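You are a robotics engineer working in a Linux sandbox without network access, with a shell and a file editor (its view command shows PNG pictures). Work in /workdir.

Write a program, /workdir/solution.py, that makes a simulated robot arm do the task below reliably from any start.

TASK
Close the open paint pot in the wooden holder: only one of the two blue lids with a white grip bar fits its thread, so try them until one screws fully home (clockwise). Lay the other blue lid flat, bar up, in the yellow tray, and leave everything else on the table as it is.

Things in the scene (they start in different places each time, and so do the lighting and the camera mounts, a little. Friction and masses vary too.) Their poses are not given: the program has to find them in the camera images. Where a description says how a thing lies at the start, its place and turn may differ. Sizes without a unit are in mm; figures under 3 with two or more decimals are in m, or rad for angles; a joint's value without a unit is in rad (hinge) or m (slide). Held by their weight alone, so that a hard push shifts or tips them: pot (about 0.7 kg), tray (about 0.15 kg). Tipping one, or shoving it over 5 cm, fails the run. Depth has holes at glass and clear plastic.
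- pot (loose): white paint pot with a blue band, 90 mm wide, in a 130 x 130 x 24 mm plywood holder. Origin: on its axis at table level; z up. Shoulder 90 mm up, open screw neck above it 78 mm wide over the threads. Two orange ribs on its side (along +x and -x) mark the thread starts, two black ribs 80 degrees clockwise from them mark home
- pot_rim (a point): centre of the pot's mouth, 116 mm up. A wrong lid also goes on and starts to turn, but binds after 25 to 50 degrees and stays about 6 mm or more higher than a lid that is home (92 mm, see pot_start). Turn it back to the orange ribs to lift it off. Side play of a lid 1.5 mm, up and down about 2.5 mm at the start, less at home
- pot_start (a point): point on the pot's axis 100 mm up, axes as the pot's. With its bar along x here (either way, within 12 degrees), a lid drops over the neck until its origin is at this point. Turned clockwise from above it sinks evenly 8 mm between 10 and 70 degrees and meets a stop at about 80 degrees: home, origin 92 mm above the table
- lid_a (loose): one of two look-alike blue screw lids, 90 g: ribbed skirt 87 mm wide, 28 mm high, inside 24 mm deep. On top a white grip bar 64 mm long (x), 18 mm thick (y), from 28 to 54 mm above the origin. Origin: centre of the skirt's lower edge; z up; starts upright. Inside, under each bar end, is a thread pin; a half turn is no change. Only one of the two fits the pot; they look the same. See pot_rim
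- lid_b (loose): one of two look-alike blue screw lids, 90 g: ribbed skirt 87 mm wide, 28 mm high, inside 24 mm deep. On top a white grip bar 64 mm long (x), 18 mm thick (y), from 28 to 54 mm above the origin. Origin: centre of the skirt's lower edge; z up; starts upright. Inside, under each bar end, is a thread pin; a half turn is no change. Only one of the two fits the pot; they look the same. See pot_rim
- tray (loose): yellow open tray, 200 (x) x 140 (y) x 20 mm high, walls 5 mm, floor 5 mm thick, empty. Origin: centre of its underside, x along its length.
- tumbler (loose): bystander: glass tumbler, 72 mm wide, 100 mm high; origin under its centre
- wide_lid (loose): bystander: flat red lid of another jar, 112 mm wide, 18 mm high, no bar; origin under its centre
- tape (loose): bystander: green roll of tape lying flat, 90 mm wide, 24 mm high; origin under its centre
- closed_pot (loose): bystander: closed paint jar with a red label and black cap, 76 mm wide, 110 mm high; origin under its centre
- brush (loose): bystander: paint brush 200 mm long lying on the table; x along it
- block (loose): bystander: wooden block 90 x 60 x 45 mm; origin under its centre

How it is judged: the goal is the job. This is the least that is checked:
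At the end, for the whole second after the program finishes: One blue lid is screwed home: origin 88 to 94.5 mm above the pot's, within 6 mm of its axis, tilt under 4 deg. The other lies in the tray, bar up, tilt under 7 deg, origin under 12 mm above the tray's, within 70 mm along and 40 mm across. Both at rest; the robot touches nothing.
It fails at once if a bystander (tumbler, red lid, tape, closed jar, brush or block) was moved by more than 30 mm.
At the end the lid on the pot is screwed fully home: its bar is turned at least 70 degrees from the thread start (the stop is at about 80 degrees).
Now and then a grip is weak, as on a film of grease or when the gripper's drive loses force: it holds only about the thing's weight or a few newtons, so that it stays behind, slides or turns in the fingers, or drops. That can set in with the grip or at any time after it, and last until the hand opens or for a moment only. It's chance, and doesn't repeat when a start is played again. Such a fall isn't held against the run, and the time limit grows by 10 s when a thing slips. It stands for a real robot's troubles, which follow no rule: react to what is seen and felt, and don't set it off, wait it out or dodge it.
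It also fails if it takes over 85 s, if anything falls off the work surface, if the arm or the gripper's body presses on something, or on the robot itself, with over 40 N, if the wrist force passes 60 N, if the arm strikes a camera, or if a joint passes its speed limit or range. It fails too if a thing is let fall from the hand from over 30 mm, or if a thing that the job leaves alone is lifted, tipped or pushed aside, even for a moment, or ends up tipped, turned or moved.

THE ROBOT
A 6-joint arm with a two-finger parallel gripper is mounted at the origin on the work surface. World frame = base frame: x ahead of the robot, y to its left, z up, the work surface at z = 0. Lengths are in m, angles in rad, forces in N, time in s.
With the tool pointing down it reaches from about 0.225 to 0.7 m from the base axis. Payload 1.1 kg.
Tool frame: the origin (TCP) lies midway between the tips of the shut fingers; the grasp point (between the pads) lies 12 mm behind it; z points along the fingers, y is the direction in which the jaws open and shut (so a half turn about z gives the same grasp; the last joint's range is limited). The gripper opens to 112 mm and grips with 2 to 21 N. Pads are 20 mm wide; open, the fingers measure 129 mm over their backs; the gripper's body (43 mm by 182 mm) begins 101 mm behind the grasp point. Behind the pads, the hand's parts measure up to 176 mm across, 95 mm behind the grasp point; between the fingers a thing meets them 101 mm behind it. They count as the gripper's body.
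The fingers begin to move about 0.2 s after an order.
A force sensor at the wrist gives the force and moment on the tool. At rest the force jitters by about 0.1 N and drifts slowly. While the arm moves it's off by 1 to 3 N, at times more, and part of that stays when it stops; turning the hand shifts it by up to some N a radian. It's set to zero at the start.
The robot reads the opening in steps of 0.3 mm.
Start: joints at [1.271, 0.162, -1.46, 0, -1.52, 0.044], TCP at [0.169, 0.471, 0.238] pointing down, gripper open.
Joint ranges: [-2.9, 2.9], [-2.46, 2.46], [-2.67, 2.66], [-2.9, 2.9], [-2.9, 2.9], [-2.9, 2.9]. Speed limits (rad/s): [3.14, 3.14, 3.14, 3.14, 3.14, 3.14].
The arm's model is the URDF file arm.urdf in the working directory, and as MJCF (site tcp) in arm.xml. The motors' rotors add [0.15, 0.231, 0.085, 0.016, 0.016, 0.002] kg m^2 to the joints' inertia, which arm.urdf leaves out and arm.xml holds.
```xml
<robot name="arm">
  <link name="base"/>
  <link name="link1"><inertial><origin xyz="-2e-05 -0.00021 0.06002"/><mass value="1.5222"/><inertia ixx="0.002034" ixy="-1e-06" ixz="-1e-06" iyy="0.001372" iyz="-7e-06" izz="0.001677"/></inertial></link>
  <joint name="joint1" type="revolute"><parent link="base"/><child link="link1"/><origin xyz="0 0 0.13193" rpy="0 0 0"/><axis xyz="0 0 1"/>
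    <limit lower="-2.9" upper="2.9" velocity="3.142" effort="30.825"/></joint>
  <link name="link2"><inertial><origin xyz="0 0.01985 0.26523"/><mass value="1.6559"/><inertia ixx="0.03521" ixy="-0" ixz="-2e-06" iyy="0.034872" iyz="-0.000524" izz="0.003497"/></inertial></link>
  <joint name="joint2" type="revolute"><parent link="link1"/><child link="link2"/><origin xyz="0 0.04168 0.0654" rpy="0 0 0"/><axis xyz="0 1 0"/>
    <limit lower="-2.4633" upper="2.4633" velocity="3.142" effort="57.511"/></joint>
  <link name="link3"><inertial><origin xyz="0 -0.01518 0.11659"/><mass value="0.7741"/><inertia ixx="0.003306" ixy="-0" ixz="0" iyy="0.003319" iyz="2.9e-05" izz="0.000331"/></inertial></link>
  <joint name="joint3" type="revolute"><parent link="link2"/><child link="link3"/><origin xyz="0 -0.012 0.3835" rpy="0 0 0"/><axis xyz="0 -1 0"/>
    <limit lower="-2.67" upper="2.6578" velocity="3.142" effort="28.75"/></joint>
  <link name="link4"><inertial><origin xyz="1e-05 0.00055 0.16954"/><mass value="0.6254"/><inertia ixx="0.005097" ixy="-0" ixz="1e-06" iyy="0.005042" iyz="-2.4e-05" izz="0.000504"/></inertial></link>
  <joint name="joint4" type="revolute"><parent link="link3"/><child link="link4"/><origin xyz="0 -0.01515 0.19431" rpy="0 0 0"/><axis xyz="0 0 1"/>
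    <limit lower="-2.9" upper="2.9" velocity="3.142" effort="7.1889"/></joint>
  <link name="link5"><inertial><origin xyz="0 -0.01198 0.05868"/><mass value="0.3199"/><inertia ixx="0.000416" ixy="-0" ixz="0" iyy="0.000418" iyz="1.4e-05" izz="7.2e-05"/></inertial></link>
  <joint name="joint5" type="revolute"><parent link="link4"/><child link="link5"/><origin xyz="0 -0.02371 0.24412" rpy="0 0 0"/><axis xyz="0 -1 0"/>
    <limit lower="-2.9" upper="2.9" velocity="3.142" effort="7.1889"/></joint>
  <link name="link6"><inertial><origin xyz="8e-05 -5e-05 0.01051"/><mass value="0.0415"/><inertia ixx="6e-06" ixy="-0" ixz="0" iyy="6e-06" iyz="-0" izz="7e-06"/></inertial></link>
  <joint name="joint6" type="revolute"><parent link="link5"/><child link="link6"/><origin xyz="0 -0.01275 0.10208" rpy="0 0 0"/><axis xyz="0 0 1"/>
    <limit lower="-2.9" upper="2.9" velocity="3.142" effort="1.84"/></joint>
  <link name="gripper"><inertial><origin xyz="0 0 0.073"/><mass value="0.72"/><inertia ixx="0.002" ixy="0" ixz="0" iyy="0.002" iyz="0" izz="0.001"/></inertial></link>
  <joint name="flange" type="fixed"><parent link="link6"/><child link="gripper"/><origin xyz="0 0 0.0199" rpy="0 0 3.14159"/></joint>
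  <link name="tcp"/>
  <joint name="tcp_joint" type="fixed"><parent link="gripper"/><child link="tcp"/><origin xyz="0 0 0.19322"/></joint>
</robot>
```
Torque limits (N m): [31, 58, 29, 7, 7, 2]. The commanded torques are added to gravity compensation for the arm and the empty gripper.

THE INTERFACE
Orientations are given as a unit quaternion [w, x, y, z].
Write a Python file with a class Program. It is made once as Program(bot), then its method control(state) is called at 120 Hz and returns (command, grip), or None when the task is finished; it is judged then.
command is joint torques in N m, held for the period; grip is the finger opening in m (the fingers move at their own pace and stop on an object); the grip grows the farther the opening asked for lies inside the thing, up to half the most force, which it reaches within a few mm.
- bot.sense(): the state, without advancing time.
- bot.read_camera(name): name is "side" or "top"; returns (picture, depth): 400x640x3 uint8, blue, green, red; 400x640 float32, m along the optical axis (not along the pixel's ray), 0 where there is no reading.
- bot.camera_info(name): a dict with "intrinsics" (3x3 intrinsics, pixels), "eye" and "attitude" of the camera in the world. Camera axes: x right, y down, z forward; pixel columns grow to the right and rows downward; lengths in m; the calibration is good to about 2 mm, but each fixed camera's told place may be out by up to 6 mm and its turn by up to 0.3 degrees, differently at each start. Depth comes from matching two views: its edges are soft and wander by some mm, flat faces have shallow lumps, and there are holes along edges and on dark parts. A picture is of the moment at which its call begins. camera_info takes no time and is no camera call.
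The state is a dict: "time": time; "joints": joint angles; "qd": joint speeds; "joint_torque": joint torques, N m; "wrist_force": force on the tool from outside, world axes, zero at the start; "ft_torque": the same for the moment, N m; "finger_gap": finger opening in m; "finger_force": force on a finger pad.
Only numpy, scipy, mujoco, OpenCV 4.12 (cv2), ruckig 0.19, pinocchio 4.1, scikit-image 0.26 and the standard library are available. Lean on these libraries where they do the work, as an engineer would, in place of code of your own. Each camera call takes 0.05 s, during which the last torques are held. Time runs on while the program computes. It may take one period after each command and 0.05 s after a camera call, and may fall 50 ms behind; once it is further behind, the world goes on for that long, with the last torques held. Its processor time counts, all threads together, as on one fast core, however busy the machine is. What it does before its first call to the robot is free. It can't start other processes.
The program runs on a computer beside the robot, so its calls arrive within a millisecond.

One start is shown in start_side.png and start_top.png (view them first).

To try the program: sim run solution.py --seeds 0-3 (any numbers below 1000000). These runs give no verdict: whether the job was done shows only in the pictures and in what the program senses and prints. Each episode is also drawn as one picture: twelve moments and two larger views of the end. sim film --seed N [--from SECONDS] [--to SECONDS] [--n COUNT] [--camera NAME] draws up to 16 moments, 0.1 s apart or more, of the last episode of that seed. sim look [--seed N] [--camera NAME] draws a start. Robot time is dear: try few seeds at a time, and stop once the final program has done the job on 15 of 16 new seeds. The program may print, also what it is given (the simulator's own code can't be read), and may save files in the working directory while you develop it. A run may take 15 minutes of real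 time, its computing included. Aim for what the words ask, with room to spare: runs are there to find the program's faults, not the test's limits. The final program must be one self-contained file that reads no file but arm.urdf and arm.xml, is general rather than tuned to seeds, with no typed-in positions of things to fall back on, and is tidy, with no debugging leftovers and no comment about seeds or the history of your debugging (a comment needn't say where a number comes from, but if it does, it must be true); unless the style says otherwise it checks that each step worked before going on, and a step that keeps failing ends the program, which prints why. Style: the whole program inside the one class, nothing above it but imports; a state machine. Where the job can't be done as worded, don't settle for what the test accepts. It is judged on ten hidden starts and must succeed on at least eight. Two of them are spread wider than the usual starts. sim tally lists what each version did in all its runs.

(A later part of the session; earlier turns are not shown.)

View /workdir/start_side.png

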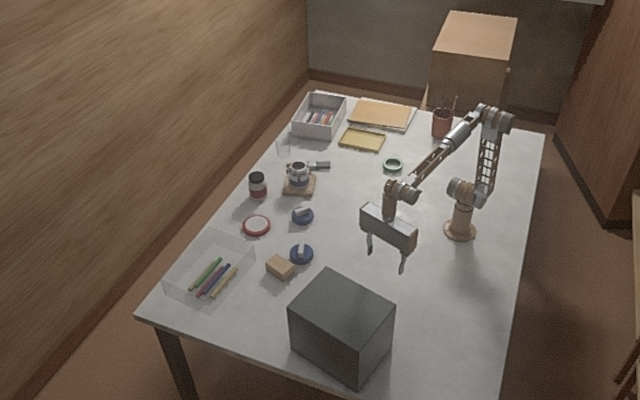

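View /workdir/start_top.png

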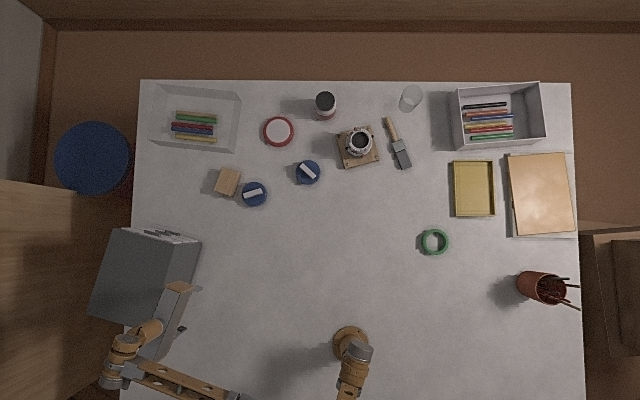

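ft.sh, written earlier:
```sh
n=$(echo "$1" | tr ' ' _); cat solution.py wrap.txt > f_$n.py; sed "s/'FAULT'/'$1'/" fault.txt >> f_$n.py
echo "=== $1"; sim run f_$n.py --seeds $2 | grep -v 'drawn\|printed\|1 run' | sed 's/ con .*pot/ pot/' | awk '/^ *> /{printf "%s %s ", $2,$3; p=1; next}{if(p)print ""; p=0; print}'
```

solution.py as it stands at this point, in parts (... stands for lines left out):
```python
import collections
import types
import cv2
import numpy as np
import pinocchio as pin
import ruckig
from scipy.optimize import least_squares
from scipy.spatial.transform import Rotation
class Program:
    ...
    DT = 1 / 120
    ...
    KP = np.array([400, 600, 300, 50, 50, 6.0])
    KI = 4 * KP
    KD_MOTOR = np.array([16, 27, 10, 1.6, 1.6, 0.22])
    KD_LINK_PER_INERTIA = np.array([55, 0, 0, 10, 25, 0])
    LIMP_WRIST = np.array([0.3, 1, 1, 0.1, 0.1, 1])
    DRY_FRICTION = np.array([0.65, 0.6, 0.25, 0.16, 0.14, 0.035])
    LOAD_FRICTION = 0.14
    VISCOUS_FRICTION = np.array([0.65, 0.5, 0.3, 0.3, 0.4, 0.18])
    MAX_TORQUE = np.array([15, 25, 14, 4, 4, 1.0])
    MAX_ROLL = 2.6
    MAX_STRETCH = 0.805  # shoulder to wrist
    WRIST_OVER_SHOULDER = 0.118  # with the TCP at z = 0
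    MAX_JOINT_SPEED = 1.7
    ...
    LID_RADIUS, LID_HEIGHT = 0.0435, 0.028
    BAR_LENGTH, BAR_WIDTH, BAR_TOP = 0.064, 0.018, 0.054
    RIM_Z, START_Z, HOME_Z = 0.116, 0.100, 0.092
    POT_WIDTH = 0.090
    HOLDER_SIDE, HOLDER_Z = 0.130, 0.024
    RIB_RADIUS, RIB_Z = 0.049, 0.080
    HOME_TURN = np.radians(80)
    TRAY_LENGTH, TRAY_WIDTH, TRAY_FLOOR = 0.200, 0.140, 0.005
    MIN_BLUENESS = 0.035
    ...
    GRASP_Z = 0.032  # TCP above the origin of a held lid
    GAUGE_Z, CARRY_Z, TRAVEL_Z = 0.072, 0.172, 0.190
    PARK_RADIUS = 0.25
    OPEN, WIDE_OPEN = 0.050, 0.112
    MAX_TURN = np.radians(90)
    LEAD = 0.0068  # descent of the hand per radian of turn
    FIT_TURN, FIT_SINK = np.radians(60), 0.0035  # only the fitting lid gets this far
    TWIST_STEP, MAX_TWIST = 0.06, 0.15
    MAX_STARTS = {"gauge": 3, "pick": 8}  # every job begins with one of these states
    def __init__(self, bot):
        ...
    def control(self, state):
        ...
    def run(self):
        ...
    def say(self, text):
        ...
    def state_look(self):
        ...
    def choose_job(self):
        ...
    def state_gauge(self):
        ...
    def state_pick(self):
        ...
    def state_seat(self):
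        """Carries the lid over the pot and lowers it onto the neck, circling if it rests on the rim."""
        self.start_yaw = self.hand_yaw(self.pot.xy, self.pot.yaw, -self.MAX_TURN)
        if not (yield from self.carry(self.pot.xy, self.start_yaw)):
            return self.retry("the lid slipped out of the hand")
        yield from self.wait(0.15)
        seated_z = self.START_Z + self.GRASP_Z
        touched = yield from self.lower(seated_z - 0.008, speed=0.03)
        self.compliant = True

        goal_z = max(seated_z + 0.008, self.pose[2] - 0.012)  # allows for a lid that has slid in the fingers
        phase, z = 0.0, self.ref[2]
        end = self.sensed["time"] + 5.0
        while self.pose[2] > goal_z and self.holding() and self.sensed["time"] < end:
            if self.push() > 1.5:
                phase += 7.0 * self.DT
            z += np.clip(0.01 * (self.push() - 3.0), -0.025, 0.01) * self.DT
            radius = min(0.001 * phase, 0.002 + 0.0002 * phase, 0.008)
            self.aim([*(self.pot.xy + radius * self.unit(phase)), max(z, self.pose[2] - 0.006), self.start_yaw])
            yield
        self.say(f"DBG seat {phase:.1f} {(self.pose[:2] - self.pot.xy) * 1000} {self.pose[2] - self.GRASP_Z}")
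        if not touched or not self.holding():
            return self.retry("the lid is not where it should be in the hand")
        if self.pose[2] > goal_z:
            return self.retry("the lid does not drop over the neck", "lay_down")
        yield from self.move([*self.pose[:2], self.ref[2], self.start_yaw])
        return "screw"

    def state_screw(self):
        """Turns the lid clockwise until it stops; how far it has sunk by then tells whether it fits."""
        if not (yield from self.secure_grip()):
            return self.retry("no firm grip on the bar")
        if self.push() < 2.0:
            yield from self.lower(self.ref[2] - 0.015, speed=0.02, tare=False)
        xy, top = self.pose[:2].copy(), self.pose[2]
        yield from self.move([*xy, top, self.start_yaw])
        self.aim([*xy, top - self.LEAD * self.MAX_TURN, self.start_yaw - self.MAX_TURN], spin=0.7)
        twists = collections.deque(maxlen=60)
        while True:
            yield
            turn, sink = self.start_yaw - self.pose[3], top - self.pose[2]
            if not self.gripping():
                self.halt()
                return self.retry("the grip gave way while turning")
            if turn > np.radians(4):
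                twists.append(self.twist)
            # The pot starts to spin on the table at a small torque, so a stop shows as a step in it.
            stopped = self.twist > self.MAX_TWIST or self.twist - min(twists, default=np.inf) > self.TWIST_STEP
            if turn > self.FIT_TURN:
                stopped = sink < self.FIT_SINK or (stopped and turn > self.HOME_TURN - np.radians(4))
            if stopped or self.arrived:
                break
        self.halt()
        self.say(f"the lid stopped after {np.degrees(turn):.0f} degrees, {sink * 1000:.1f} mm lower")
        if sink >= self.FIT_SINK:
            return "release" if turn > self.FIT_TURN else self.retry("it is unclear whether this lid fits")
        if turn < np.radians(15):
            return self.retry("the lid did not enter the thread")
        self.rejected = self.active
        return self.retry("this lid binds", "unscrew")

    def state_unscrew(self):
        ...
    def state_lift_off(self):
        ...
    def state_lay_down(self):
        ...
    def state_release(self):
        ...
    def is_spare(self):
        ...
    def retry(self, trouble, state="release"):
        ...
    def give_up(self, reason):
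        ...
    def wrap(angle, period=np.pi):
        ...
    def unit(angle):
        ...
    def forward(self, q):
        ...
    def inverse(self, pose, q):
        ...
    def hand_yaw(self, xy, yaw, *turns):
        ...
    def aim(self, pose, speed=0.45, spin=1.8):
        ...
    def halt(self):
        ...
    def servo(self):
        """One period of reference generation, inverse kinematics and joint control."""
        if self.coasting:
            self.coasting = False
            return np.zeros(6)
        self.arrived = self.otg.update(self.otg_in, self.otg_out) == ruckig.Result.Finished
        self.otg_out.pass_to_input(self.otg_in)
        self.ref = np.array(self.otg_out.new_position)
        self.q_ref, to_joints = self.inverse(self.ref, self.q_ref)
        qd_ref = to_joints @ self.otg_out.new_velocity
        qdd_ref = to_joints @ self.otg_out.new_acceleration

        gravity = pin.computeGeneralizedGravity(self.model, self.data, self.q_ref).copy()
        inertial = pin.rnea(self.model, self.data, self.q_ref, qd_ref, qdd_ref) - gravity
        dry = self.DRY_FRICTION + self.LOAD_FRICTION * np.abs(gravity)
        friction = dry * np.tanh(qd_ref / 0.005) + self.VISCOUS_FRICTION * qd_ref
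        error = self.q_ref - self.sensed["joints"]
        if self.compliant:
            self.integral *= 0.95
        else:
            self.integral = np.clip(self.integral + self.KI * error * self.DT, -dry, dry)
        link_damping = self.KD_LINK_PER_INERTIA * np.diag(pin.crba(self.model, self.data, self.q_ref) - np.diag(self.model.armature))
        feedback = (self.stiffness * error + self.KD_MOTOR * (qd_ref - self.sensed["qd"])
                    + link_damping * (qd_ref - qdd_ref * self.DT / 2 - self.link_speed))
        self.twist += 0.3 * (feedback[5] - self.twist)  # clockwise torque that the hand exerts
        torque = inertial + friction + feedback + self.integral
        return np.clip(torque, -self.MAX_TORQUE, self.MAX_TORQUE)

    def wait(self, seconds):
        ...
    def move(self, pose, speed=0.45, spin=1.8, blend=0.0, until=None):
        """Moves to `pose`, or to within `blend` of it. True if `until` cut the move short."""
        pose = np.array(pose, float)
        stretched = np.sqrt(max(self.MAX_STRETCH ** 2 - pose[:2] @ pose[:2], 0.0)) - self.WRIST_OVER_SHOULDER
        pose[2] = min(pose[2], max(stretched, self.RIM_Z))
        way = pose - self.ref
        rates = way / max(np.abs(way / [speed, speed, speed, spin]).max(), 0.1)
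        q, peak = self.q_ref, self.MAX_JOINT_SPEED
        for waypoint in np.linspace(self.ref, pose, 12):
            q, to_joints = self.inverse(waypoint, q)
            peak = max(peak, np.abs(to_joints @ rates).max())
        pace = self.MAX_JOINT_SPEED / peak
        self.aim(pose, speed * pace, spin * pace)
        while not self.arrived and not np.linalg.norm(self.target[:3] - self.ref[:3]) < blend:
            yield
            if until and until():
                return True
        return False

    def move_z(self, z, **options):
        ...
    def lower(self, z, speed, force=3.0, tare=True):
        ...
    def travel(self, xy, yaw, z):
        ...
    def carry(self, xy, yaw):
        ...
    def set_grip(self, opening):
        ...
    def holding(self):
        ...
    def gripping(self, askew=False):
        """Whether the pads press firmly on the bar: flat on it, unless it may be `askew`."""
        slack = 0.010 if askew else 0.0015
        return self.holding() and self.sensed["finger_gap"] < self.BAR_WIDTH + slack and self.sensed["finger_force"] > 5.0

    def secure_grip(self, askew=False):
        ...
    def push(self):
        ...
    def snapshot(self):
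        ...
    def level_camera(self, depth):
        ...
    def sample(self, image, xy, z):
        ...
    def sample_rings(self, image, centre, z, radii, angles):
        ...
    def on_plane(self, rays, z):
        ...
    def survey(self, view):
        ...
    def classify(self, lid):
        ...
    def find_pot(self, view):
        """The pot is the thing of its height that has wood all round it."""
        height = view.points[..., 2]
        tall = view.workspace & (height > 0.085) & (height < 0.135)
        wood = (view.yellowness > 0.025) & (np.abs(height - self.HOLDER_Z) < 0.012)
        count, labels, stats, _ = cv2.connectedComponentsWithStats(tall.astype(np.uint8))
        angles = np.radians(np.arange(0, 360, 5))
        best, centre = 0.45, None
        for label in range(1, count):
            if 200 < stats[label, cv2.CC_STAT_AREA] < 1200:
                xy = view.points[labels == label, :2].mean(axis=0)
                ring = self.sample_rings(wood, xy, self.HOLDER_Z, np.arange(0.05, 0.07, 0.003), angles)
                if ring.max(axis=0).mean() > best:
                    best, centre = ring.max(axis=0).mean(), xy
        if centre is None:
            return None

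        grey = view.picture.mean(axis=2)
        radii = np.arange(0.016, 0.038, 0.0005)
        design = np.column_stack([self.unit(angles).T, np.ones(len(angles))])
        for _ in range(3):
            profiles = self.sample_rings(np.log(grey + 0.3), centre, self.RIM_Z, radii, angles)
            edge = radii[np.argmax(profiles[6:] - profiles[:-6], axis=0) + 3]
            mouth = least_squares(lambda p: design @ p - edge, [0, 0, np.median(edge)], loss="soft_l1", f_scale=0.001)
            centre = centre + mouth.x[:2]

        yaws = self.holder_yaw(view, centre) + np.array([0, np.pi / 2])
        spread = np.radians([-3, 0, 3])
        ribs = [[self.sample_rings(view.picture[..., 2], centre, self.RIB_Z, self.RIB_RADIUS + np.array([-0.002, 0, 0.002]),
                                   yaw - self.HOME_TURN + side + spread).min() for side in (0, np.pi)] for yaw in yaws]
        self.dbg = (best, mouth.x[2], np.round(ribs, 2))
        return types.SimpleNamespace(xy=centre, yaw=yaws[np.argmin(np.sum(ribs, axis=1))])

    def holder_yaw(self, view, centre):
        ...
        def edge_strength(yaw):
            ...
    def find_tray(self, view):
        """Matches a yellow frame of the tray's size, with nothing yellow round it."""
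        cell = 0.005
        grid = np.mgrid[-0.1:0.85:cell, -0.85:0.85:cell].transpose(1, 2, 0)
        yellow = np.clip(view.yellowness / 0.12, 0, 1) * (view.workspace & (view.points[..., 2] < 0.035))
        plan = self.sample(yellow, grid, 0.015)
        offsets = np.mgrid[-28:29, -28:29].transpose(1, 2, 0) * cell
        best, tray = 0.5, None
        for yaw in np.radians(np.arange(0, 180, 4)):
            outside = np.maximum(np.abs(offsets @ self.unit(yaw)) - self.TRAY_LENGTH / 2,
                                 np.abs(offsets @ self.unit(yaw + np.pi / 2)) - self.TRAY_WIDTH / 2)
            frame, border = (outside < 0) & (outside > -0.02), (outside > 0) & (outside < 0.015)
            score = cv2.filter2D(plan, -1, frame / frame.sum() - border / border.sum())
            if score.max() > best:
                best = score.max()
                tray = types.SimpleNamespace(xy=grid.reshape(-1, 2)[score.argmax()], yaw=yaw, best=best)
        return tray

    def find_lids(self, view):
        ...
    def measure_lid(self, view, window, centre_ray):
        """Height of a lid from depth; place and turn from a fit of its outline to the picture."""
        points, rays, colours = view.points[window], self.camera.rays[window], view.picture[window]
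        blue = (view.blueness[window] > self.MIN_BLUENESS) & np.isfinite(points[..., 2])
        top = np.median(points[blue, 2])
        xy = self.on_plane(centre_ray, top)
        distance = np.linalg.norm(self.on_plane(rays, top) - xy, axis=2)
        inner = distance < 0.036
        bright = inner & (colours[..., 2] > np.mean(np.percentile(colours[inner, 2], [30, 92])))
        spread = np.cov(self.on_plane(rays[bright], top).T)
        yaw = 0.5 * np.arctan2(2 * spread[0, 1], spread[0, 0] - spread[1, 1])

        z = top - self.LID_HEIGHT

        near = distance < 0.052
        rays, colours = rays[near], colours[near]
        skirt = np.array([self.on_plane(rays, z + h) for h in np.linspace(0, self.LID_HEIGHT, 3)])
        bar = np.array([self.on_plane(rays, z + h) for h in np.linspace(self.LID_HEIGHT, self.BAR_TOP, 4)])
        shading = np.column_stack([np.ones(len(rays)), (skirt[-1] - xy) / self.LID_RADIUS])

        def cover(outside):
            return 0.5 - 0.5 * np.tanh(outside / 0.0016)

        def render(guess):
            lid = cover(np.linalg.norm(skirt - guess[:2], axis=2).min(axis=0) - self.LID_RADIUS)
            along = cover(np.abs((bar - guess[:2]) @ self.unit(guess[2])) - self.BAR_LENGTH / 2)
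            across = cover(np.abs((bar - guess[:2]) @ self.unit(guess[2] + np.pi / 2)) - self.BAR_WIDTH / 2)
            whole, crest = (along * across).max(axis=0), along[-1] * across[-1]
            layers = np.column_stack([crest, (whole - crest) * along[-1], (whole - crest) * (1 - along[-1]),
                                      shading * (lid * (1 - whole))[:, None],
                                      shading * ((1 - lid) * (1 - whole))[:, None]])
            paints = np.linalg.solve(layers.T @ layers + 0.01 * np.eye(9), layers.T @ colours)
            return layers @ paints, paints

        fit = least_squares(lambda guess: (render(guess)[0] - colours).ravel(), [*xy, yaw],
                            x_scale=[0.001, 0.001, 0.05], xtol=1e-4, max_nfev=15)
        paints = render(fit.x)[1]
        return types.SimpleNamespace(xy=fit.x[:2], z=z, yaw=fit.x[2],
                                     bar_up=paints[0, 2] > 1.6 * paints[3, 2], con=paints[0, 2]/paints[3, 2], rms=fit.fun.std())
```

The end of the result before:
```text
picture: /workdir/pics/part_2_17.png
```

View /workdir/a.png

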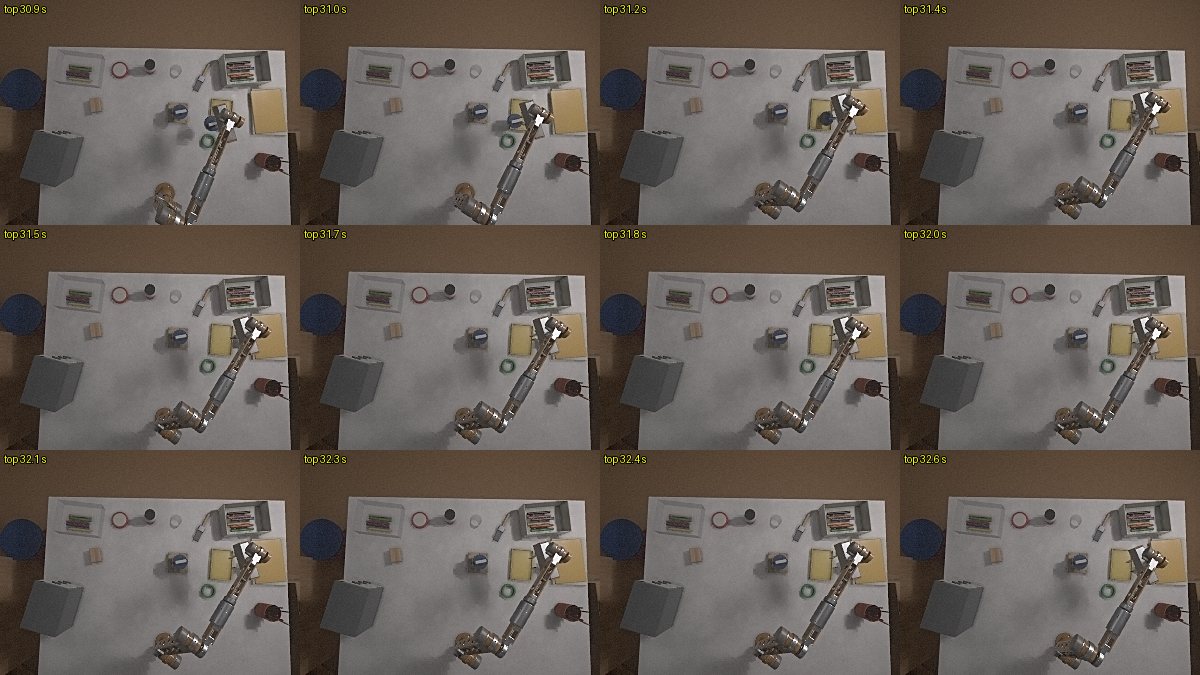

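```bash
cd /workdir; cat > edit6.py <<'E'
s=open('solution.py').read()
def rep(a,b):
    global s
    assert s.count(a)==1,(a,s.count(a)); s=s.replace(a,b)
s=''.join(l for l in s.splitlines(True) if 'DBG' not in l and 'self.dbg' not in l)
rep(', best=best)',')')
rep('self.HOME_TURN - np.radians(4))','self.HOME_TURN + np.radians(2))')
rep('''        bright = inner & (colours[..., 2] > np.mean(np.percentile(colours[inner, 2], [30, 92])))
        spread = np.cov(self.on_plane(rays[bright], top).T)
        yaw = 0.5 * np.arctan2(2 * spread[0, 1], spread[0, 0] - spread[1, 1])

        z = top - self.LID_HEIGHT
''','''        dark, light = np.percentile(colours[inner, 2], [30, 92])
        z = top - self.LID_HEIGHT
        white = self.on_plane(rays[inner & (colours[..., 2] > (dark + light) / 2)], z + self.BAR_TOP)
        spread = np.cov(white.T)
        rough = np.append(white.mean(axis=0), 0.5 * np.arctan2(2 * spread[0, 1], spread[0, 0] - spread[1, 1]))
''')
a=s.index('        fit = least_squares(lambda guess')
s=s[:a]+'''        fit = least_squares(lambda guess: (render(guess) - colours).ravel(), rough,
                            x_scale=[0.001, 0.001, 0.05], xtol=1e-4, max_nfev=15).x
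        if np.linalg.norm(fit[:2] - rough[:2]) > 0.007:
            fit = rough  # a tilted lid does not match the level outline, so go by its bar alone
        return types.SimpleNamespace(xy=fit[:2], z=z, yaw=fit[2], bar_up=light > 1.5 * dark)
'''
rep('return layers @ paints, paints','return layers @ paints')
rep('''        link_damping = self.KD_LINK_PER_INERTIA * np.diag(pin.crba(self.model, self.data, self.q_ref) - np.diag(self.model.armature))
''','''        link_inertia = np.diag(pin.crba(self.model, self.data, self.q_ref)) - self.model.armature
        link_damping = self.KD_LINK_PER_INERTIA * link_inertia
''')
rep('''        spread = np.radians([-3, 0, 3])
        ribs = [[self.sample_rings(view.picture[..., 2], centre, self.RIB_Z, self.RIB_RADIUS + np.array([-0.002, 0, 0.002]),
                                   yaw - self.HOME_TURN + side + spread).min() for side in (0, np.pi)] for yaw in yaws]
        return types.SimpleNamespace(xy=centre, yaw=yaws[np.argmin(np.sum(ribs, axis=1))])
''','''
        def rib_brightness(yaw):
            """Low if the black ribs are where this yaw puts them."""
            radii = self.RIB_RADIUS + np.array([-0.002, 0, 0.002])
            angles = yaw - self.HOME_TURN + np.radians([-3, 0, 3])
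            return sum(self.sample_rings(view.picture[..., 2], centre, self.RIB_Z, radii, angles + side).min()
                       for side in (0, np.pi))

        return types.SimpleNamespace(xy=centre, yaw=min(yaws, key=rib_brightness))
''')
rep('''        goal_z = max(seated_z + 0.008, self.pose[2] - 0.012)  # allows for a lid that has slid in the fingers
''','''        # The margin allows for a lid that has slid down in the fingers.
        goal_z = max(seated_z + 0.008, self.pose[2] - 0.012)
''')
rep('''        return self.holding() and self.sensed["finger_gap"] < self.BAR_WIDTH + slack and self.sensed["finger_force"] > 5.0
''','''        shut = self.sensed["finger_gap"] < self.BAR_WIDTH + slack
        return self.holding() and shut and self.sensed["finger_force"] > 5.0
''')
rep('''            if turn > self.FIT_TURN:
                stopped''','''            if turn > self.FIT_TURN:  # a lid that has sunk this far is driven right up against the stop
                stopped''')
rep('''        self.aim(pose, speed * pace''','''        self.aim(pose, speed * pace''')
rep('''to within `blend` of it. True if `until` cut the move short."""''','''to within `blend` of it, slowing down as the joint speeds require.

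        True if `until` cut the move short.
        """''')
open('solution.py','w').write(s)
E
cp solution.py prev.py; python3 edit6.py; sed -i 's/for l in L: print.*/for l in L: print("  ",l.xy.round(4),round(l.yaw,3),l.bar_up)/' vt.py; OMP_NUM_THREADS=1 python3 vt.py | cut -c1-90; sh ft.sh dropedge 13; cat solution.py
```

```text
0 [0.07 0.03 0.18 0.02] [ 0.496 -0.162] 153.5  [ 0.435 -0.375] 0
   [0.3605 0.2808] 0.751 True
   [0.6814 0.197 ] -0.673 True
1 [0.06 0.02 0.17 0.02] [0.573 0.089] 47.0  [ 0.64  -0.225] 0
   [0.3987 0.191 ] 0.054 True
   [0.6219 0.2681] 1.024 True
2 [0.05 0.03 0.18 0.02] [ 0.537 -0.144] 158.0  [ 0.475 -0.38 ] 0
   [0.6202 0.2612] 1.396 True
   [0.45   0.3369] -1.35 True
3 [0.05 0.02 0.17 0.02] [0.551 0.002] 18.0  [ 0.49  -0.265] 0
   [0.4243 0.1711] 1.009 True
   [0.5714 0.2079] 0.112 True
4 [0.04 0.02 0.16 0.02] [ 0.519 -0.066] 47.5  [ 0.475 -0.325] 0
   [0.5197 0.3064] -1.524 True
   [0.4374 0.1457] -0.218 True
5 [0.06 0.02 0.18 0.02] [ 0.654 -0.112] 168.5  [ 0.515 -0.42 ] 0
   [0.3342 0.292 ] 1.457 True
   [0.502  0.3824] -1.161 True
6 [0.06 0.02 0.18 0.02] [ 0.596 -0.05 ] 170.5  [ 0.61 -0.25] 0
   [0.5438 0.1753] 0.8 True
   [0.5445 0.3549] -0.729 True
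7 [0.05 0.02 0.18 0.02] [0.576 0.059] 169.5  [ 0.485 -0.38 ] 0
   [0.4267 0.1814] -1.452 True
   [0.5963 0.3406] 0.022 True
8 [0.06 0.02 0.18 0.03] [ 0.431 -0.023] 34.5  [ 0.41 -0.25] 0
   [0.6097 0.1874] 0.116 True
   [0.4296 0.2391] 0.122 True
9 [0.06 0.03 0.18 0.02] [ 0.551 -0.055] 166.5  [ 0.47 -0.27] 0
   [0.488  0.3451] -0.734 True
   [0.6067 0.1599] 0.377 True
10 [0.06 0.03 0.18 0.02] [0.546 0.075] 1.5  [ 0.45  -0.205] 0
   [0.5758 0.2269] -0.383 True
   [0.413  0.2779] 0.983 True
11 [0.06 0.03 0.24 0.05] [ 0.513 -0.07 ] 154.0  [ 0.4   -0.375] 0
   [0.6539 0.1938] 0.296 True
   [0.5142 0.2831] 0.181 True
[0.16849139 0.47082306 0.23816932 1.22700265]
=== dropedge
seed 13: ran (51.58 s, 1.29 s of it while the program computed)
  peaks (forces smoothed over 0.04 s; joint_speed as a share of its limit): {'wrist_N': 4.3, 'joint_speed': 0.59}
look 0.0 gauge 1.3 look 9.9 pick 11.4 seat 14.8 
          FAULT dropedge
     17.6 s  the lid is not where it should be in the hand
release 17.6 look 18.0 pick 19.4 lay_down 23.1 release 25.0 look 25.6 pick 27.3 seat 30.7 screw 33.9 
     36.1 s  the lid stopped after 82 degrees, 7.2 mm lower
release 36.1 look 36.8 pick 38.6 lay_down 42.3 release 46.9 look 47.5 
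     49.8 s  done: one lid is home at 81 degrees, the other lies in the tray
    log 29
import collections
import types

import cv2
import numpy as np
import pinocchio as pin
import ruckig
from scipy.optimize import least_squares
from scipy.spatial.transform import Rotation


class Program:
    """Screws the fitting lid onto the paint pot and lays the other one in the tray.

    A state machine: every `state_*` method is a generator that yields once per
    control period and returns the name of the next state. `state_look` reads the
    scene and picks the next job; any step that goes wrong leads back to it.
    A pose is (x, y, z, yaw) of the TCP with the tool pointing down; the bar of a
    held lid lies along the yaw direction.
    """

    DT = 1 / 120

    # Arm. The gears have play: angles are read at the links and speeds at the motors,
    # so each side gets its own damping.
    KP = np.array([400, 600, 300, 50, 50, 6.0])
    KI = 4 * KP
    KD_MOTOR = np.array([16, 27, 10, 1.6, 1.6, 0.22])
    KD_LINK_PER_INERTIA = np.array([55, 0, 0, 10, 25, 0])
    LIMP_WRIST = np.array([0.3, 1, 1, 0.1, 0.1, 1])
    DRY_FRICTION = np.array([0.65, 0.6, 0.25, 0.16, 0.14, 0.035])
    LOAD_FRICTION = 0.14
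    VISCOUS_FRICTION = np.array([0.65, 0.5, 0.3, 0.3, 0.4, 0.18])
    MAX_TORQUE = np.array([15, 25, 14, 4, 4, 1.0])
    MAX_ROLL = 2.6
    MAX_STRETCH = 0.805  # shoulder to wrist
    WRIST_OVER_SHOULDER = 0.118  # with the TCP at z = 0
    MAX_JOINT_SPEED = 1.7

    # Things.
    LID_RADIUS, LID_HEIGHT = 0.0435, 0.028
    BAR_LENGTH, BAR_WIDTH, BAR_TOP = 0.064, 0.018, 0.054
    RIM_Z, START_Z, HOME_Z = 0.116, 0.100, 0.092
    POT_WIDTH = 0.090
    HOLDER_SIDE, HOLDER_Z = 0.130, 0.024
    RIB_RADIUS, RIB_Z = 0.049, 0.080
    HOME_TURN = np.radians(80)
    TRAY_LENGTH, TRAY_WIDTH, TRAY_FLOOR = 0.200, 0.140, 0.005
    MIN_BLUENESS = 0.035

    # Handling.
    GRASP_Z = 0.032  # TCP above the origin of a held lid
    GAUGE_Z, CARRY_Z, TRAVEL_Z = 0.072, 0.172, 0.190
    PARK_RADIUS = 0.25
    OPEN, WIDE_OPEN = 0.050, 0.112
    MAX_TURN = np.radians(90)
    LEAD = 0.0068  # descent of the hand per radian of turn
    FIT_TURN, FIT_SINK = np.radians(60), 0.0035  # only the fitting lid gets this far
    TWIST_STEP, MAX_TWIST = 0.06, 0.15
    MAX_STARTS = {"gauge": 3, "pick": 8}  # every job begins with one of these states

    def __init__(self, bot):
        self.model = pin.buildModelFromUrdf("arm.urdf")
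        self.model.armature[:] = [0.15, 0.231, 0.085, 0.016, 0.016, 0.002]
        self.data = self.model.createData()
        self.tcp_frame = self.model.getFrameId("tcp")
        self.bot = bot
        self.sensed = bot.sense()

        self.q_ref = np.array(self.sensed["joints"])
        self.pose = self.forward(self.q_ref)
        self.link_speed = np.zeros(6)
        self.otg = ruckig.Ruckig(4, self.DT)
        self.otg_in = ruckig.InputParameter(4)
        self.otg_out = ruckig.OutputParameter(4)
        self.otg_in.current_position = list(self.pose)
        self.ref = self.pose.copy()
        self.aim(self.pose)
        self.integral = np.zeros(6)
        self.compliant = False
        self.coasting = False
        self.stiffness = self.KP
        self.force = np.zeros(3)
        self.tare = 0.0
        self.twist = 0.0
        self.grip = self.WIDE_OPEN

        self.camera = None
        self.pot = None
        self.tray = None
        self.lids = []
        self.first_places = []
        self.active = 0  # index of the lid being handled
        self.rejected = None  # index of the lid that last bound in the thread
        self.start_yaw = 0.0  # hand yaw at the thread start
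        self.felt_pot = None
        self.calibrated = False
        self.trouble = "a lid did not end up as intended"
        self.machine = self.run()

    def control(self, state):
        elapsed = max(state["time"] - self.sensed["time"], self.DT)
        self.link_speed = (state["joints"] - self.sensed["joints"]) / elapsed
        self.sensed = state
        self.pose = self.forward(np.array(state["joints"]))
        self.force += 0.25 * (state["wrist_force"] - self.force)
        try:
            next(self.machine)
        except StopIteration:
            return None
        return self.servo(), self.grip

    def run(self):
        state, starts = "look", collections.Counter()
        while state != "done":
            starts[state] += 1
            if starts[state] > self.MAX_STARTS.get(state, np.inf):
                state = self.give_up(f"too many tries of step '{state}'; the last trouble: {self.trouble}")
            else:
                state = yield from getattr(self, "state_" + state)()

    def say(self, text):
        print(f"{self.sensed['time']:5.1f} s  {text}")

    # ------------------------------------------------------------------ states

    def state_look(self):
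        """Clears the camera's view, finds everything and chooses the next job."""
        azimuth = np.clip(np.arctan2(self.ref[1], self.ref[0]), -0.4, 0.4)
        for park in (azimuth, -0.8, 0.8):
            xy = self.PARK_RADIUS * self.unit(park)
            yield from self.travel(xy, self.hand_yaw(xy, park), self.TRAVEL_Z)
            yield from self.wait(0.15)
            view = yield from self.snapshot()
            missing = self.survey(view)
            if not missing:
                return self.choose_job()
        return self.give_up(f"cannot find {missing}")

    def choose_job(self):
        if not all(lid.bar_up for lid in self.lids):
            return self.give_up("a lid lies with its bar down, so it cannot be gripped")
        if not self.calibrated:
            return "gauge"
        capping = next((i for i in (0, 1) if self.lids[i].place in ("neck", "thread", "home")), None)
        uneven = next((i for i in (0, 1) if self.lids[i].place == "uneven"), None)
        if capping is None:
            # The lid nearer to the pot goes first, so that the hand need not pass close by a closed pot.
            self.active = uneven if uneven is not None else min(
                (0, 1), key=lambda i: (i == self.rejected, np.linalg.norm(self.lids[i].xy - self.pot.xy)))
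        elif self.lids[capping].place != "home":
            self.active = capping
        elif self.lids[1 - capping].place != "tray":
            self.active = 1 - capping
        else:
            self.say(f"done: one lid is home at {np.degrees(self.lids[capping].turn):.0f} degrees, "
                     "the other lies in the tray")
            return "done"
        return "pick"

    def state_gauge(self):
        """Feels where the pot is by closing a limp hand on it from two sides, between its ribs.

        The next look shifts the camera to agree, which takes out the error in its told place.
        """
        xy = self.pot.xy.copy()
        yaw = self.hand_yaw(xy, self.pot.yaw - self.HOME_TURN / 2, np.pi / 2)
        self.grip = self.WIDE_OPEN
        yield from self.travel(xy, yaw, self.CARRY_Z)
        for side in (yaw, yaw + np.pi / 2):
            yield from self.move([*xy, self.RIM_Z + 0.010, side])
            blocked = yield from self.lower(self.GAUGE_Z, speed=0.08, force=5.0)
            if not blocked:
                self.compliant, self.stiffness = True, self.KP * self.LIMP_WRIST
                while self.grip > self.POT_WIDTH - 0.004:
                    self.grip -= 0.07 * self.DT
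                    yield
                yield from self.set_grip(self.grip)
                jaws = self.unit(side + np.pi / 2)
                xy += jaws * ((self.pose[:2] - xy) @ jaws)
            width = self.sensed["finger_gap"]
            yield from self.set_grip(self.WIDE_OPEN)
            self.compliant, self.stiffness = False, self.KP
            yield from self.move([*xy, self.RIM_Z + 0.010, side])
            if abs(width - self.POT_WIDTH) > 0.002:
                return self.retry("the fingers did not close on the pot's body")
        self.felt_pot = xy
        self.grip = self.OPEN
        return "look"

    def state_pick(self):
        """Grips the active lid by its bar."""
        lid = self.lids[self.active]
        on_pot = lid.place in ("neck", "thread")
        yaw = self.hand_yaw(lid.xy, lid.yaw, *((lid.turn, lid.turn - self.MAX_TURN) if on_pot else ()))
        yield from self.travel(lid.xy, yaw, self.TRAVEL_Z)
        yield from self.move_z(lid.z + self.BAR_TOP + 0.012)
        if lid.place in ("table", "tray"):
            if (yield from self.lower(lid.z + self.GRASP_Z, speed=0.08, force=6.0)):
                return self.retry("the fingers met something on the way to the bar")
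        else:
            yield from self.lower(lid.z + self.LID_HEIGHT - 0.006, speed=0.03)
            yield from self.move_z(self.pose[2] + self.GRASP_Z - self.LID_HEIGHT)
        yield from self.wait(0.1)
        yield from self.set_grip(0.0)
        if not (yield from self.secure_grip(askew=lid.place in ("neck", "uneven"))):
            return self.retry("no firm grip on the bar")

        if on_pot:
            self.start_yaw = yaw + lid.turn
            return "unscrew"
        return "lay_down" if lid.place == "uneven" or self.is_spare() else "seat"

    def state_seat(self):
        """Carries the lid over the pot and lowers it onto the neck, circling if it rests on the rim."""
        self.start_yaw = self.hand_yaw(self.pot.xy, self.pot.yaw, -self.MAX_TURN)
        if not (yield from self.carry(self.pot.xy, self.start_yaw)):
            return self.retry("the lid slipped out of the hand")
        yield from self.wait(0.15)
        seated_z = self.START_Z + self.GRASP_Z
        touched = yield from self.lower(seated_z - 0.008, speed=0.03)
        self.compliant = True

        # The margin allows for a lid that has slid down in the fingers.
        goal_z = max(seated_z + 0.008, self.pose[2] - 0.012)
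        phase, z = 0.0, self.ref[2]
        end = self.sensed["time"] + 5.0
        while self.pose[2] > goal_z and self.holding() and self.sensed["time"] < end:
            if self.push() > 1.5:
                phase += 7.0 * self.DT
            z += np.clip(0.01 * (self.push() - 3.0), -0.025, 0.01) * self.DT
            radius = min(0.001 * phase, 0.002 + 0.0002 * phase, 0.008)
            self.aim([*(self.pot.xy + radius * self.unit(phase)), max(z, self.pose[2] - 0.006), self.start_yaw])
            yield
        if not touched or not self.holding():
            return self.retry("the lid is not where it should be in the hand")
        if self.pose[2] > goal_z:
            return self.retry("the lid does not drop over the neck", "lay_down")
        yield from self.move([*self.pose[:2], self.ref[2], self.start_yaw])
        return "screw"

    def state_screw(self):
        """Turns the lid clockwise until it stops; how far it has sunk by then tells whether it fits."""
        if not (yield from self.secure_grip()):
            return self.retry("no firm grip on the bar")
        if self.push() < 2.0:
            yield from self.lower(self.ref[2] - 0.015, speed=0.02, tare=False)
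        xy, top = self.pose[:2].copy(), self.pose[2]
        yield from self.move([*xy, top, self.start_yaw])
        self.aim([*xy, top - self.LEAD * self.MAX_TURN, self.start_yaw - self.MAX_TURN], spin=0.7)
        twists = collections.deque(maxlen=60)
        while True:
            yield
            turn, sink = self.start_yaw - self.pose[3], top - self.pose[2]
            if not self.gripping():
                self.halt()
                return self.retry("the grip gave way while turning")
            if turn > np.radians(4):
                twists.append(self.twist)
            # The pot starts to spin on the table at a small torque, so a stop shows as a step in it.
            stopped = self.twist > self.MAX_TWIST or self.twist - min(twists, default=np.inf) > self.TWIST_STEP
            if turn > self.FIT_TURN:  # a lid that has sunk this far is driven right up against the stop
                stopped = sink < self.FIT_SINK or (stopped and turn > self.HOME_TURN + np.radians(2))
            if stopped or self.arrived:
                break
        self.halt()
        self.say(f"the lid stopped after {np.degrees(turn):.0f} degrees, {sink * 1000:.1f} mm lower")
        if sink >= self.FIT_SINK:
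            return "release" if turn > self.FIT_TURN else self.retry("it is unclear whether this lid fits")
        if turn < np.radians(15):
            return self.retry("the lid did not enter the thread")
        self.rejected = self.active
        return self.retry("this lid binds", "unscrew")

    def state_unscrew(self):
        """Turns the lid back to the thread start, to take it off or to screw it on afresh."""
        self.compliant = True
        take_off = self.is_spare() or self.lids[self.active].place == "neck"
        rise = 0.002 if take_off else self.LEAD * max(self.start_yaw - self.pose[3], 0.0)
        if (yield from self.move([*self.pose[:2], self.pose[2] + rise, self.start_yaw], spin=0.8,
< truncated lines 329-515 >
...0.12 and min(distances[0], distances[-1]) > 0.06:
            reach = np.linalg.norm(self.pot.xy)
            front = self.pot.xy * max(reach - 0.17, self.PARK_RADIUS) / reach
            route.append(([*front, self.CARRY_Z, (self.ref[3] + yaw) / 2], 0.05))
        route.append(([*xy, self.CARRY_Z, yaw], 0.0))
        for pose, blend in route:
            if (yield from self.move(pose, speed=0.35, blend=blend, until=lambda: not self.holding())):
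                return False
        return True

    def set_grip(self, opening):
        """Orders an opening and waits until the fingers have come to rest."""
        self.grip = opening
        yield from self.wait(0.3)
        gap = np.inf
        while abs(gap - self.sensed["finger_gap"]) > 0.0005:
            gap = self.sensed["finger_gap"]
            yield from self.wait(0.08)

    def holding(self):
        return self.sensed["finger_gap"] > self.BAR_WIDTH - 0.006

    def gripping(self, askew=False):
        """Whether the pads press firmly on the bar: flat on it, unless it may be `askew`."""
        slack = 0.010 if askew else 0.0015
        shut = self.sensed["finger_gap"] < self.BAR_WIDTH + slack
        return self.holding() and shut and self.sensed["finger_force"] > 5.0

    def secure_grip(self, askew=False):
        """Grips a resting lid once more if the grip on it is poor. True if it is then firm."""
        if not self.gripping(askew):
            self.say("the grip is poor; gripping again")
            yield from self.set_grip(self.OPEN)
            yield from self.set_grip(0.0)
        return self.gripping(askew)

    def push(self):
        """Downward force of the hand since the last tare."""
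        return self.force[2] - self.tare

    # -------------------------------------------------------------- perception

    def snapshot(self):
        """Averages a few top pictures. The arm coasts meanwhile, held by its friction."""
        self.coasting = True
        yield
        frames = [self.bot.read_camera("top") for _ in range(3)]
        picture = np.mean([f[0] for f in frames], axis=0, dtype=np.float32)
        depths = np.array([f[1] for f in frames])
        count = np.count_nonzero(depths, axis=0)
        depth = np.where(count > 0, depths.sum(axis=0) / np.maximum(count, 1), np.nan)
        if self.camera is None:
            self.level_camera(depth)
        points = self.camera.eye + self.camera.rays * depth[..., None]
        picture /= np.median(picture[np.abs(points[..., 2]) < 0.004][::20], axis=0)
        blue, green, red = cv2.split(picture / (picture.sum(axis=2, keepdims=True) + 0.05))
        reach = np.hypot(points[..., 0], points[..., 1])
        return types.SimpleNamespace(
            picture=picture, points=points, blueness=blue - red, yellowness=np.minimum(red, green) - blue,
            workspace=(reach > 0.18) & (reach < 0.85) & (points[..., 2] > -0.02) & (points[..., 2] < 0.18))

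    def level_camera(self, depth):
        """Corrects the camera's told tilt and height so that the table lies at z = 0."""
        info = self.bot.camera_info("top")
        eye, intrinsics = np.array(info["eye"]), np.array(info["intrinsics"])
        rotation = Rotation.from_quat(np.roll(info["attitude"], -1)).as_matrix()
        rows, columns = np.indices(depth.shape)
        rays = np.dstack([columns, rows, np.ones_like(rows)]) @ np.linalg.inv(intrinsics).T
        points = (rays[::3, ::3] * depth[::3, ::3, None]).reshape(-1, 3) @ rotation.T
        design = np.column_stack([points[:, :2], np.ones(len(points))])
        plane = np.array([0, 0, -eye[2]])
        for tolerance in (0.015, 0.008, 0.004, 0.004):
            table = np.abs(design @ plane - points[:, 2]) < tolerance
            plane = np.linalg.lstsq(design[table], points[table, 2], rcond=None)[0]
        rotation = Rotation.from_rotvec([-plane[1], plane[0], 0]).as_matrix() @ rotation
        eye[2] = -plane[2]
        self.camera = types.SimpleNamespace(eye=eye, rays=rays @ rotation.T, projection=intrinsics @ rotation.T)

    def sample(self, image, xy, z):
        """The image's values where it shows the points `xy` (rows x columns x 2) at height `z`."""
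        points = np.dstack([xy, np.full(xy.shape[:2], z)])
        pixels = ((points - self.camera.eye) @ self.camera.projection.T).astype(np.float32)
        return cv2.remap(image.astype(np.float32), pixels[..., :2] / pixels[..., 2:], None, cv2.INTER_LINEAR)

    def sample_rings(self, image, centre, z, radii, angles):
        return self.sample(image, centre + radii[:, None, None] * self.unit(angles).T, z)

    def on_plane(self, rays, z):
        """Where camera rays meet the level `z`."""
        return self.camera.eye[:2] + rays[..., :2] / rays[..., 2:] * (z - self.camera.eye[2])

    def survey(self, view):
        """Updates the pot, the tray and the lids. Returns the name of what is not to be seen, if any."""
        lids = self.find_lids(view)
        if len(lids) < 2:
            return "two blue lids"
        cap = next((lid for lid in lids if lid.z > 0.06), None)
        if cap is None or self.pot is None:
            pot = self.find_pot(view)
            if pot is None:
                return "the open pot"
            self.pot = pot
        else:
            self.pot.yaw += self.wrap(self.holder_yaw(view, self.pot.xy) - self.pot.yaw, np.pi / 2)
        self.tray = self.find_tray(view) or self.tray
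        if self.tray is None:
            return "the yellow tray"

        if self.felt_pot is not None and not self.calibrated:
            shift = self.felt_pot - self.pot.xy
            self.camera.eye[:2] += shift
            for thing in (self.pot, self.tray, *lids):
                thing.xy = thing.xy + shift
            self.first_places = [lid.xy for lid in lids]
            self.calibrated = True
        elif self.calibrated:
            # The lid that was not handled has stayed where it was.
            idle = 1 - self.active
            lids.sort(key=lambda lid: np.linalg.norm(lid.xy - self.lids[idle].xy), reverse=idle == 1)
        for lid in lids:
            self.classify(lid)
        self.lids = lids
        return None

    def classify(self, lid):
        """Says how a lid lies: flat on the "table" or in the "tray", loose on the pot's "neck",
        part way down its "thread", "home", or "uneven" anywhere else."""
        lid.turn = self.wrap(self.pot.yaw - lid.yaw - np.pi / 4) + np.pi / 4
        offset = lid.xy - self.tray.xy
        outside = max(abs(offset @ self.unit(self.tray.yaw)) - self.TRAY_LENGTH / 2,
                      abs(offset @ self.unit(self.tray.yaw + np.pi / 2)) - self.TRAY_WIDTH / 2)
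        if self.HOME_Z - 0.01 < lid.z < self.START_Z + 0.007 and np.linalg.norm(lid.xy - self.pot.xy) < 0.03:
            if lid.turn > self.HOME_TURN - np.radians(6) and lid.z < self.HOME_Z + 0.004:
                lid.place = "home"
            else:
                lid.place = "thread" if np.radians(15) < lid.turn < self.MAX_TURN else "neck"
        elif outside < -self.LID_RADIUS - 0.008 and lid.z < self.TRAY_FLOOR + 0.007:
            lid.place, lid.z = "tray", self.TRAY_FLOOR
        elif outside > self.LID_RADIUS - 0.005 and lid.z < 0.005:
            lid.place, lid.z = "table", 0.0
        else:
            lid.place = "uneven"

    def find_pot(self, view):
        """The pot is the thing of its height that has wood all round it."""
        height = view.points[..., 2]
        tall = view.workspace & (height > 0.085) & (height < 0.135)
        wood = (view.yellowness > 0.025) & (np.abs(height - self.HOLDER_Z) < 0.012)
        count, labels, stats, _ = cv2.connectedComponentsWithStats(tall.astype(np.uint8))
        angles = np.radians(np.arange(0, 360, 5))
        best, centre = 0.45, None
        for label in range(1, count):
            if 200 < stats[label, cv2.CC_STAT_AREA] < 1200:
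                xy = view.points[labels == label, :2].mean(axis=0)
                ring = self.sample_rings(wood, xy, self.HOLDER_Z, np.arange(0.05, 0.07, 0.003), angles)
                if ring.max(axis=0).mean() > best:
                    best, centre = ring.max(axis=0).mean(), xy
        if centre is None:
            return None

        grey = view.picture.mean(axis=2)
        radii = np.arange(0.016, 0.038, 0.0005)
        design = np.column_stack([self.unit(angles).T, np.ones(len(angles))])
        for _ in range(3):
            profiles = self.sample_rings(np.log(grey + 0.3), centre, self.RIM_Z, radii, angles)
            edge = radii[np.argmax(profiles[6:] - profiles[:-6], axis=0) + 3]
            mouth = least_squares(lambda p: design @ p - edge, [0, 0, np.median(edge)], loss="soft_l1", f_scale=0.001)
            centre = centre + mouth.x[:2]

        yaws = self.holder_yaw(view, centre) + np.array([0, np.pi / 2])

        def rib_brightness(yaw):
            """Low if the black ribs are where this yaw puts them."""
            radii = self.RIB_RADIUS + np.array([-0.002, 0, 0.002])
            angles = yaw - self.HOME_TURN + np.radians([-3, 0, 3])
            return sum(self.sample_rings(view.picture[..., 2], centre, self.RIB_Z, radii, angles + side).min()
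                       for side in (0, np.pi))

        return types.SimpleNamespace(xy=centre, yaw=min(yaws, key=rib_brightness))

    def holder_yaw(self, view, centre):
        """The turn of the square holder, up to quarter turns, from the direction of its edges."""
        offsets = np.mgrid[-0.1:0.1:0.002, -0.1:0.1:0.002].transpose(1, 2, 0)
        wood = np.clip(self.sample(-view.blueness, centre + offsets, self.HOLDER_Z), 0, 0.2)
        slope = np.dstack(np.gradient(cv2.GaussianBlur(wood, None, 1.0)))

        def edge_strength(yaw):
            total = 0.0
            for side in range(4):
                normal, tangent = self.unit(yaw + side * np.pi / 2), self.unit(yaw + (side + 1) * np.pi / 2)
                along = np.linspace(-0.055, 0.055, 28)[:, None] * tangent
                outwards = (self.HOLDER_SIDE / 2 + np.arange(-0.006, 0.0081, 0.001))[:, None, None] * normal
                cells = ((outwards + along + 0.1) / 0.002).astype(np.float32)
                fall = -cv2.remap(slope, cells[..., 1], cells[..., 0], cv2.INTER_LINEAR) @ normal
                total += fall.mean(axis=1).max()
            return total

        coarse = max(np.radians(np.arange(0, 90, 3)), key=edge_strength)
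        return max(coarse + np.radians(np.arange(-3, 3.1, 0.5)), key=edge_strength)

    def find_tray(self, view):
        """Matches a yellow frame of the tray's size, with nothing yellow round it."""
        cell = 0.005
        grid = np.mgrid[-0.1:0.85:cell, -0.85:0.85:cell].transpose(1, 2, 0)
        yellow = np.clip(view.yellowness / 0.12, 0, 1) * (view.workspace & (view.points[..., 2] < 0.035))
        plan = self.sample(yellow, grid, 0.015)
        offsets = np.mgrid[-28:29, -28:29].transpose(1, 2, 0) * cell
        best, tray = 0.5, None
        for yaw in np.radians(np.arange(0, 180, 4)):
            outside = np.maximum(np.abs(offsets @ self.unit(yaw)) - self.TRAY_LENGTH / 2,
                                 np.abs(offsets @ self.unit(yaw + np.pi / 2)) - self.TRAY_WIDTH / 2)
            frame, border = (outside < 0) & (outside > -0.02), (outside > 0) & (outside < 0.015)
            score = cv2.filter2D(plan, -1, frame / frame.sum() - border / border.sum())
            if score.max() > best:
                best = score.max()
                tray = types.SimpleNamespace(xy=grid.reshape(-1, 2)[score.argmax()], yaw=yaw)
        return tray

    def find_lids(self, view):
        """Up to two blue discs of a lid's size."""
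        blue = view.workspace & (view.points[..., 2] > 0.012) & (view.blueness > self.MIN_BLUENESS)
        discs = cv2.morphologyEx(blue.astype(np.uint8), cv2.MORPH_OPEN, np.ones((2, 2)))
        discs = cv2.morphologyEx(discs, cv2.MORPH_CLOSE, cv2.getStructuringElement(cv2.MORPH_ELLIPSE, (11, 11)))
        inset = cv2.distanceTransform(discs, cv2.DIST_L2, 5)
        lids = []
        while len(lids) < 2 and inset.max() > 7:
            row, column = np.unravel_index(inset.argmax(), inset.shape)
            cv2.circle(inset, (int(column), int(row)), 16, 0, -1)
            window = np.s_[max(row - 20, 0):row + 21, max(column - 20, 0):column + 21]
            lids.append(self.measure_lid(view, window, self.camera.rays[row, column]))
        return lids

    def measure_lid(self, view, window, centre_ray):
        """Height of a lid from depth; place and turn from a fit of its outline to the picture."""
        points, rays, colours = view.points[window], self.camera.rays[window], view.picture[window]
        blue = (view.blueness[window] > self.MIN_BLUENESS) & np.isfinite(points[..., 2])
        top = np.median(points[blue, 2])
        xy = self.on_plane(centre_ray, top)
        distance = np.linalg.norm(self.on_plane(rays, top) - xy, axis=2)
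        inner = distance < 0.036
        dark, light = np.percentile(colours[inner, 2], [30, 92])
        z = top - self.LID_HEIGHT
        white = self.on_plane(rays[inner & (colours[..., 2] > (dark + light) / 2)], z + self.BAR_TOP)
        spread = np.cov(white.T)
        rough = np.append(white.mean(axis=0), 0.5 * np.arctan2(2 * spread[0, 1], spread[0, 0] - spread[1, 1]))

        near = distance < 0.052
        rays, colours = rays[near], colours[near]
        skirt = np.array([self.on_plane(rays, z + h) for h in np.linspace(0, self.LID_HEIGHT, 3)])
        bar = np.array([self.on_plane(rays, z + h) for h in np.linspace(self.LID_HEIGHT, self.BAR_TOP, 4)])
        shading = np.column_stack([np.ones(len(rays)), (skirt[-1] - xy) / self.LID_RADIUS])

        def cover(outside):
            return 0.5 - 0.5 * np.tanh(outside / 0.0016)

        def render(guess):
            lid = cover(np.linalg.norm(skirt - guess[:2], axis=2).min(axis=0) - self.LID_RADIUS)
            along = cover(np.abs((bar - guess[:2]) @ self.unit(guess[2])) - self.BAR_LENGTH / 2)
            across = cover(np.abs((bar - guess[:2]) @ self.unit(guess[2] + np.pi / 2)) - self.BAR_WIDTH / 2)
            whole, crest = (along * across).max(axis=0), along[-1] * across[-1]
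            layers = np.column_stack([crest, (whole - crest) * along[-1], (whole - crest) * (1 - along[-1]),
                                      shading * (lid * (1 - whole))[:, None],
                                      shading * ((1 - lid) * (1 - whole))[:, None]])
            paints = np.linalg.solve(layers.T @ layers + 0.01 * np.eye(9), layers.T @ colours)
            return layers @ paints

        fit = least_squares(lambda guess: (render(guess) - colours).ravel(), rough,
                            x_scale=[0.001, 0.001, 0.05], xtol=1e-4, max_nfev=15).x
        if np.linalg.norm(fit[:2] - rough[:2]) > 0.007:
            fit = rough  # a tilted lid does not match the level outline, so go by its bar alone
        return types.SimpleNamespace(xy=fit[:2], z=z, yaw=fit[2], bar_up=light > 1.5 * dark)
```

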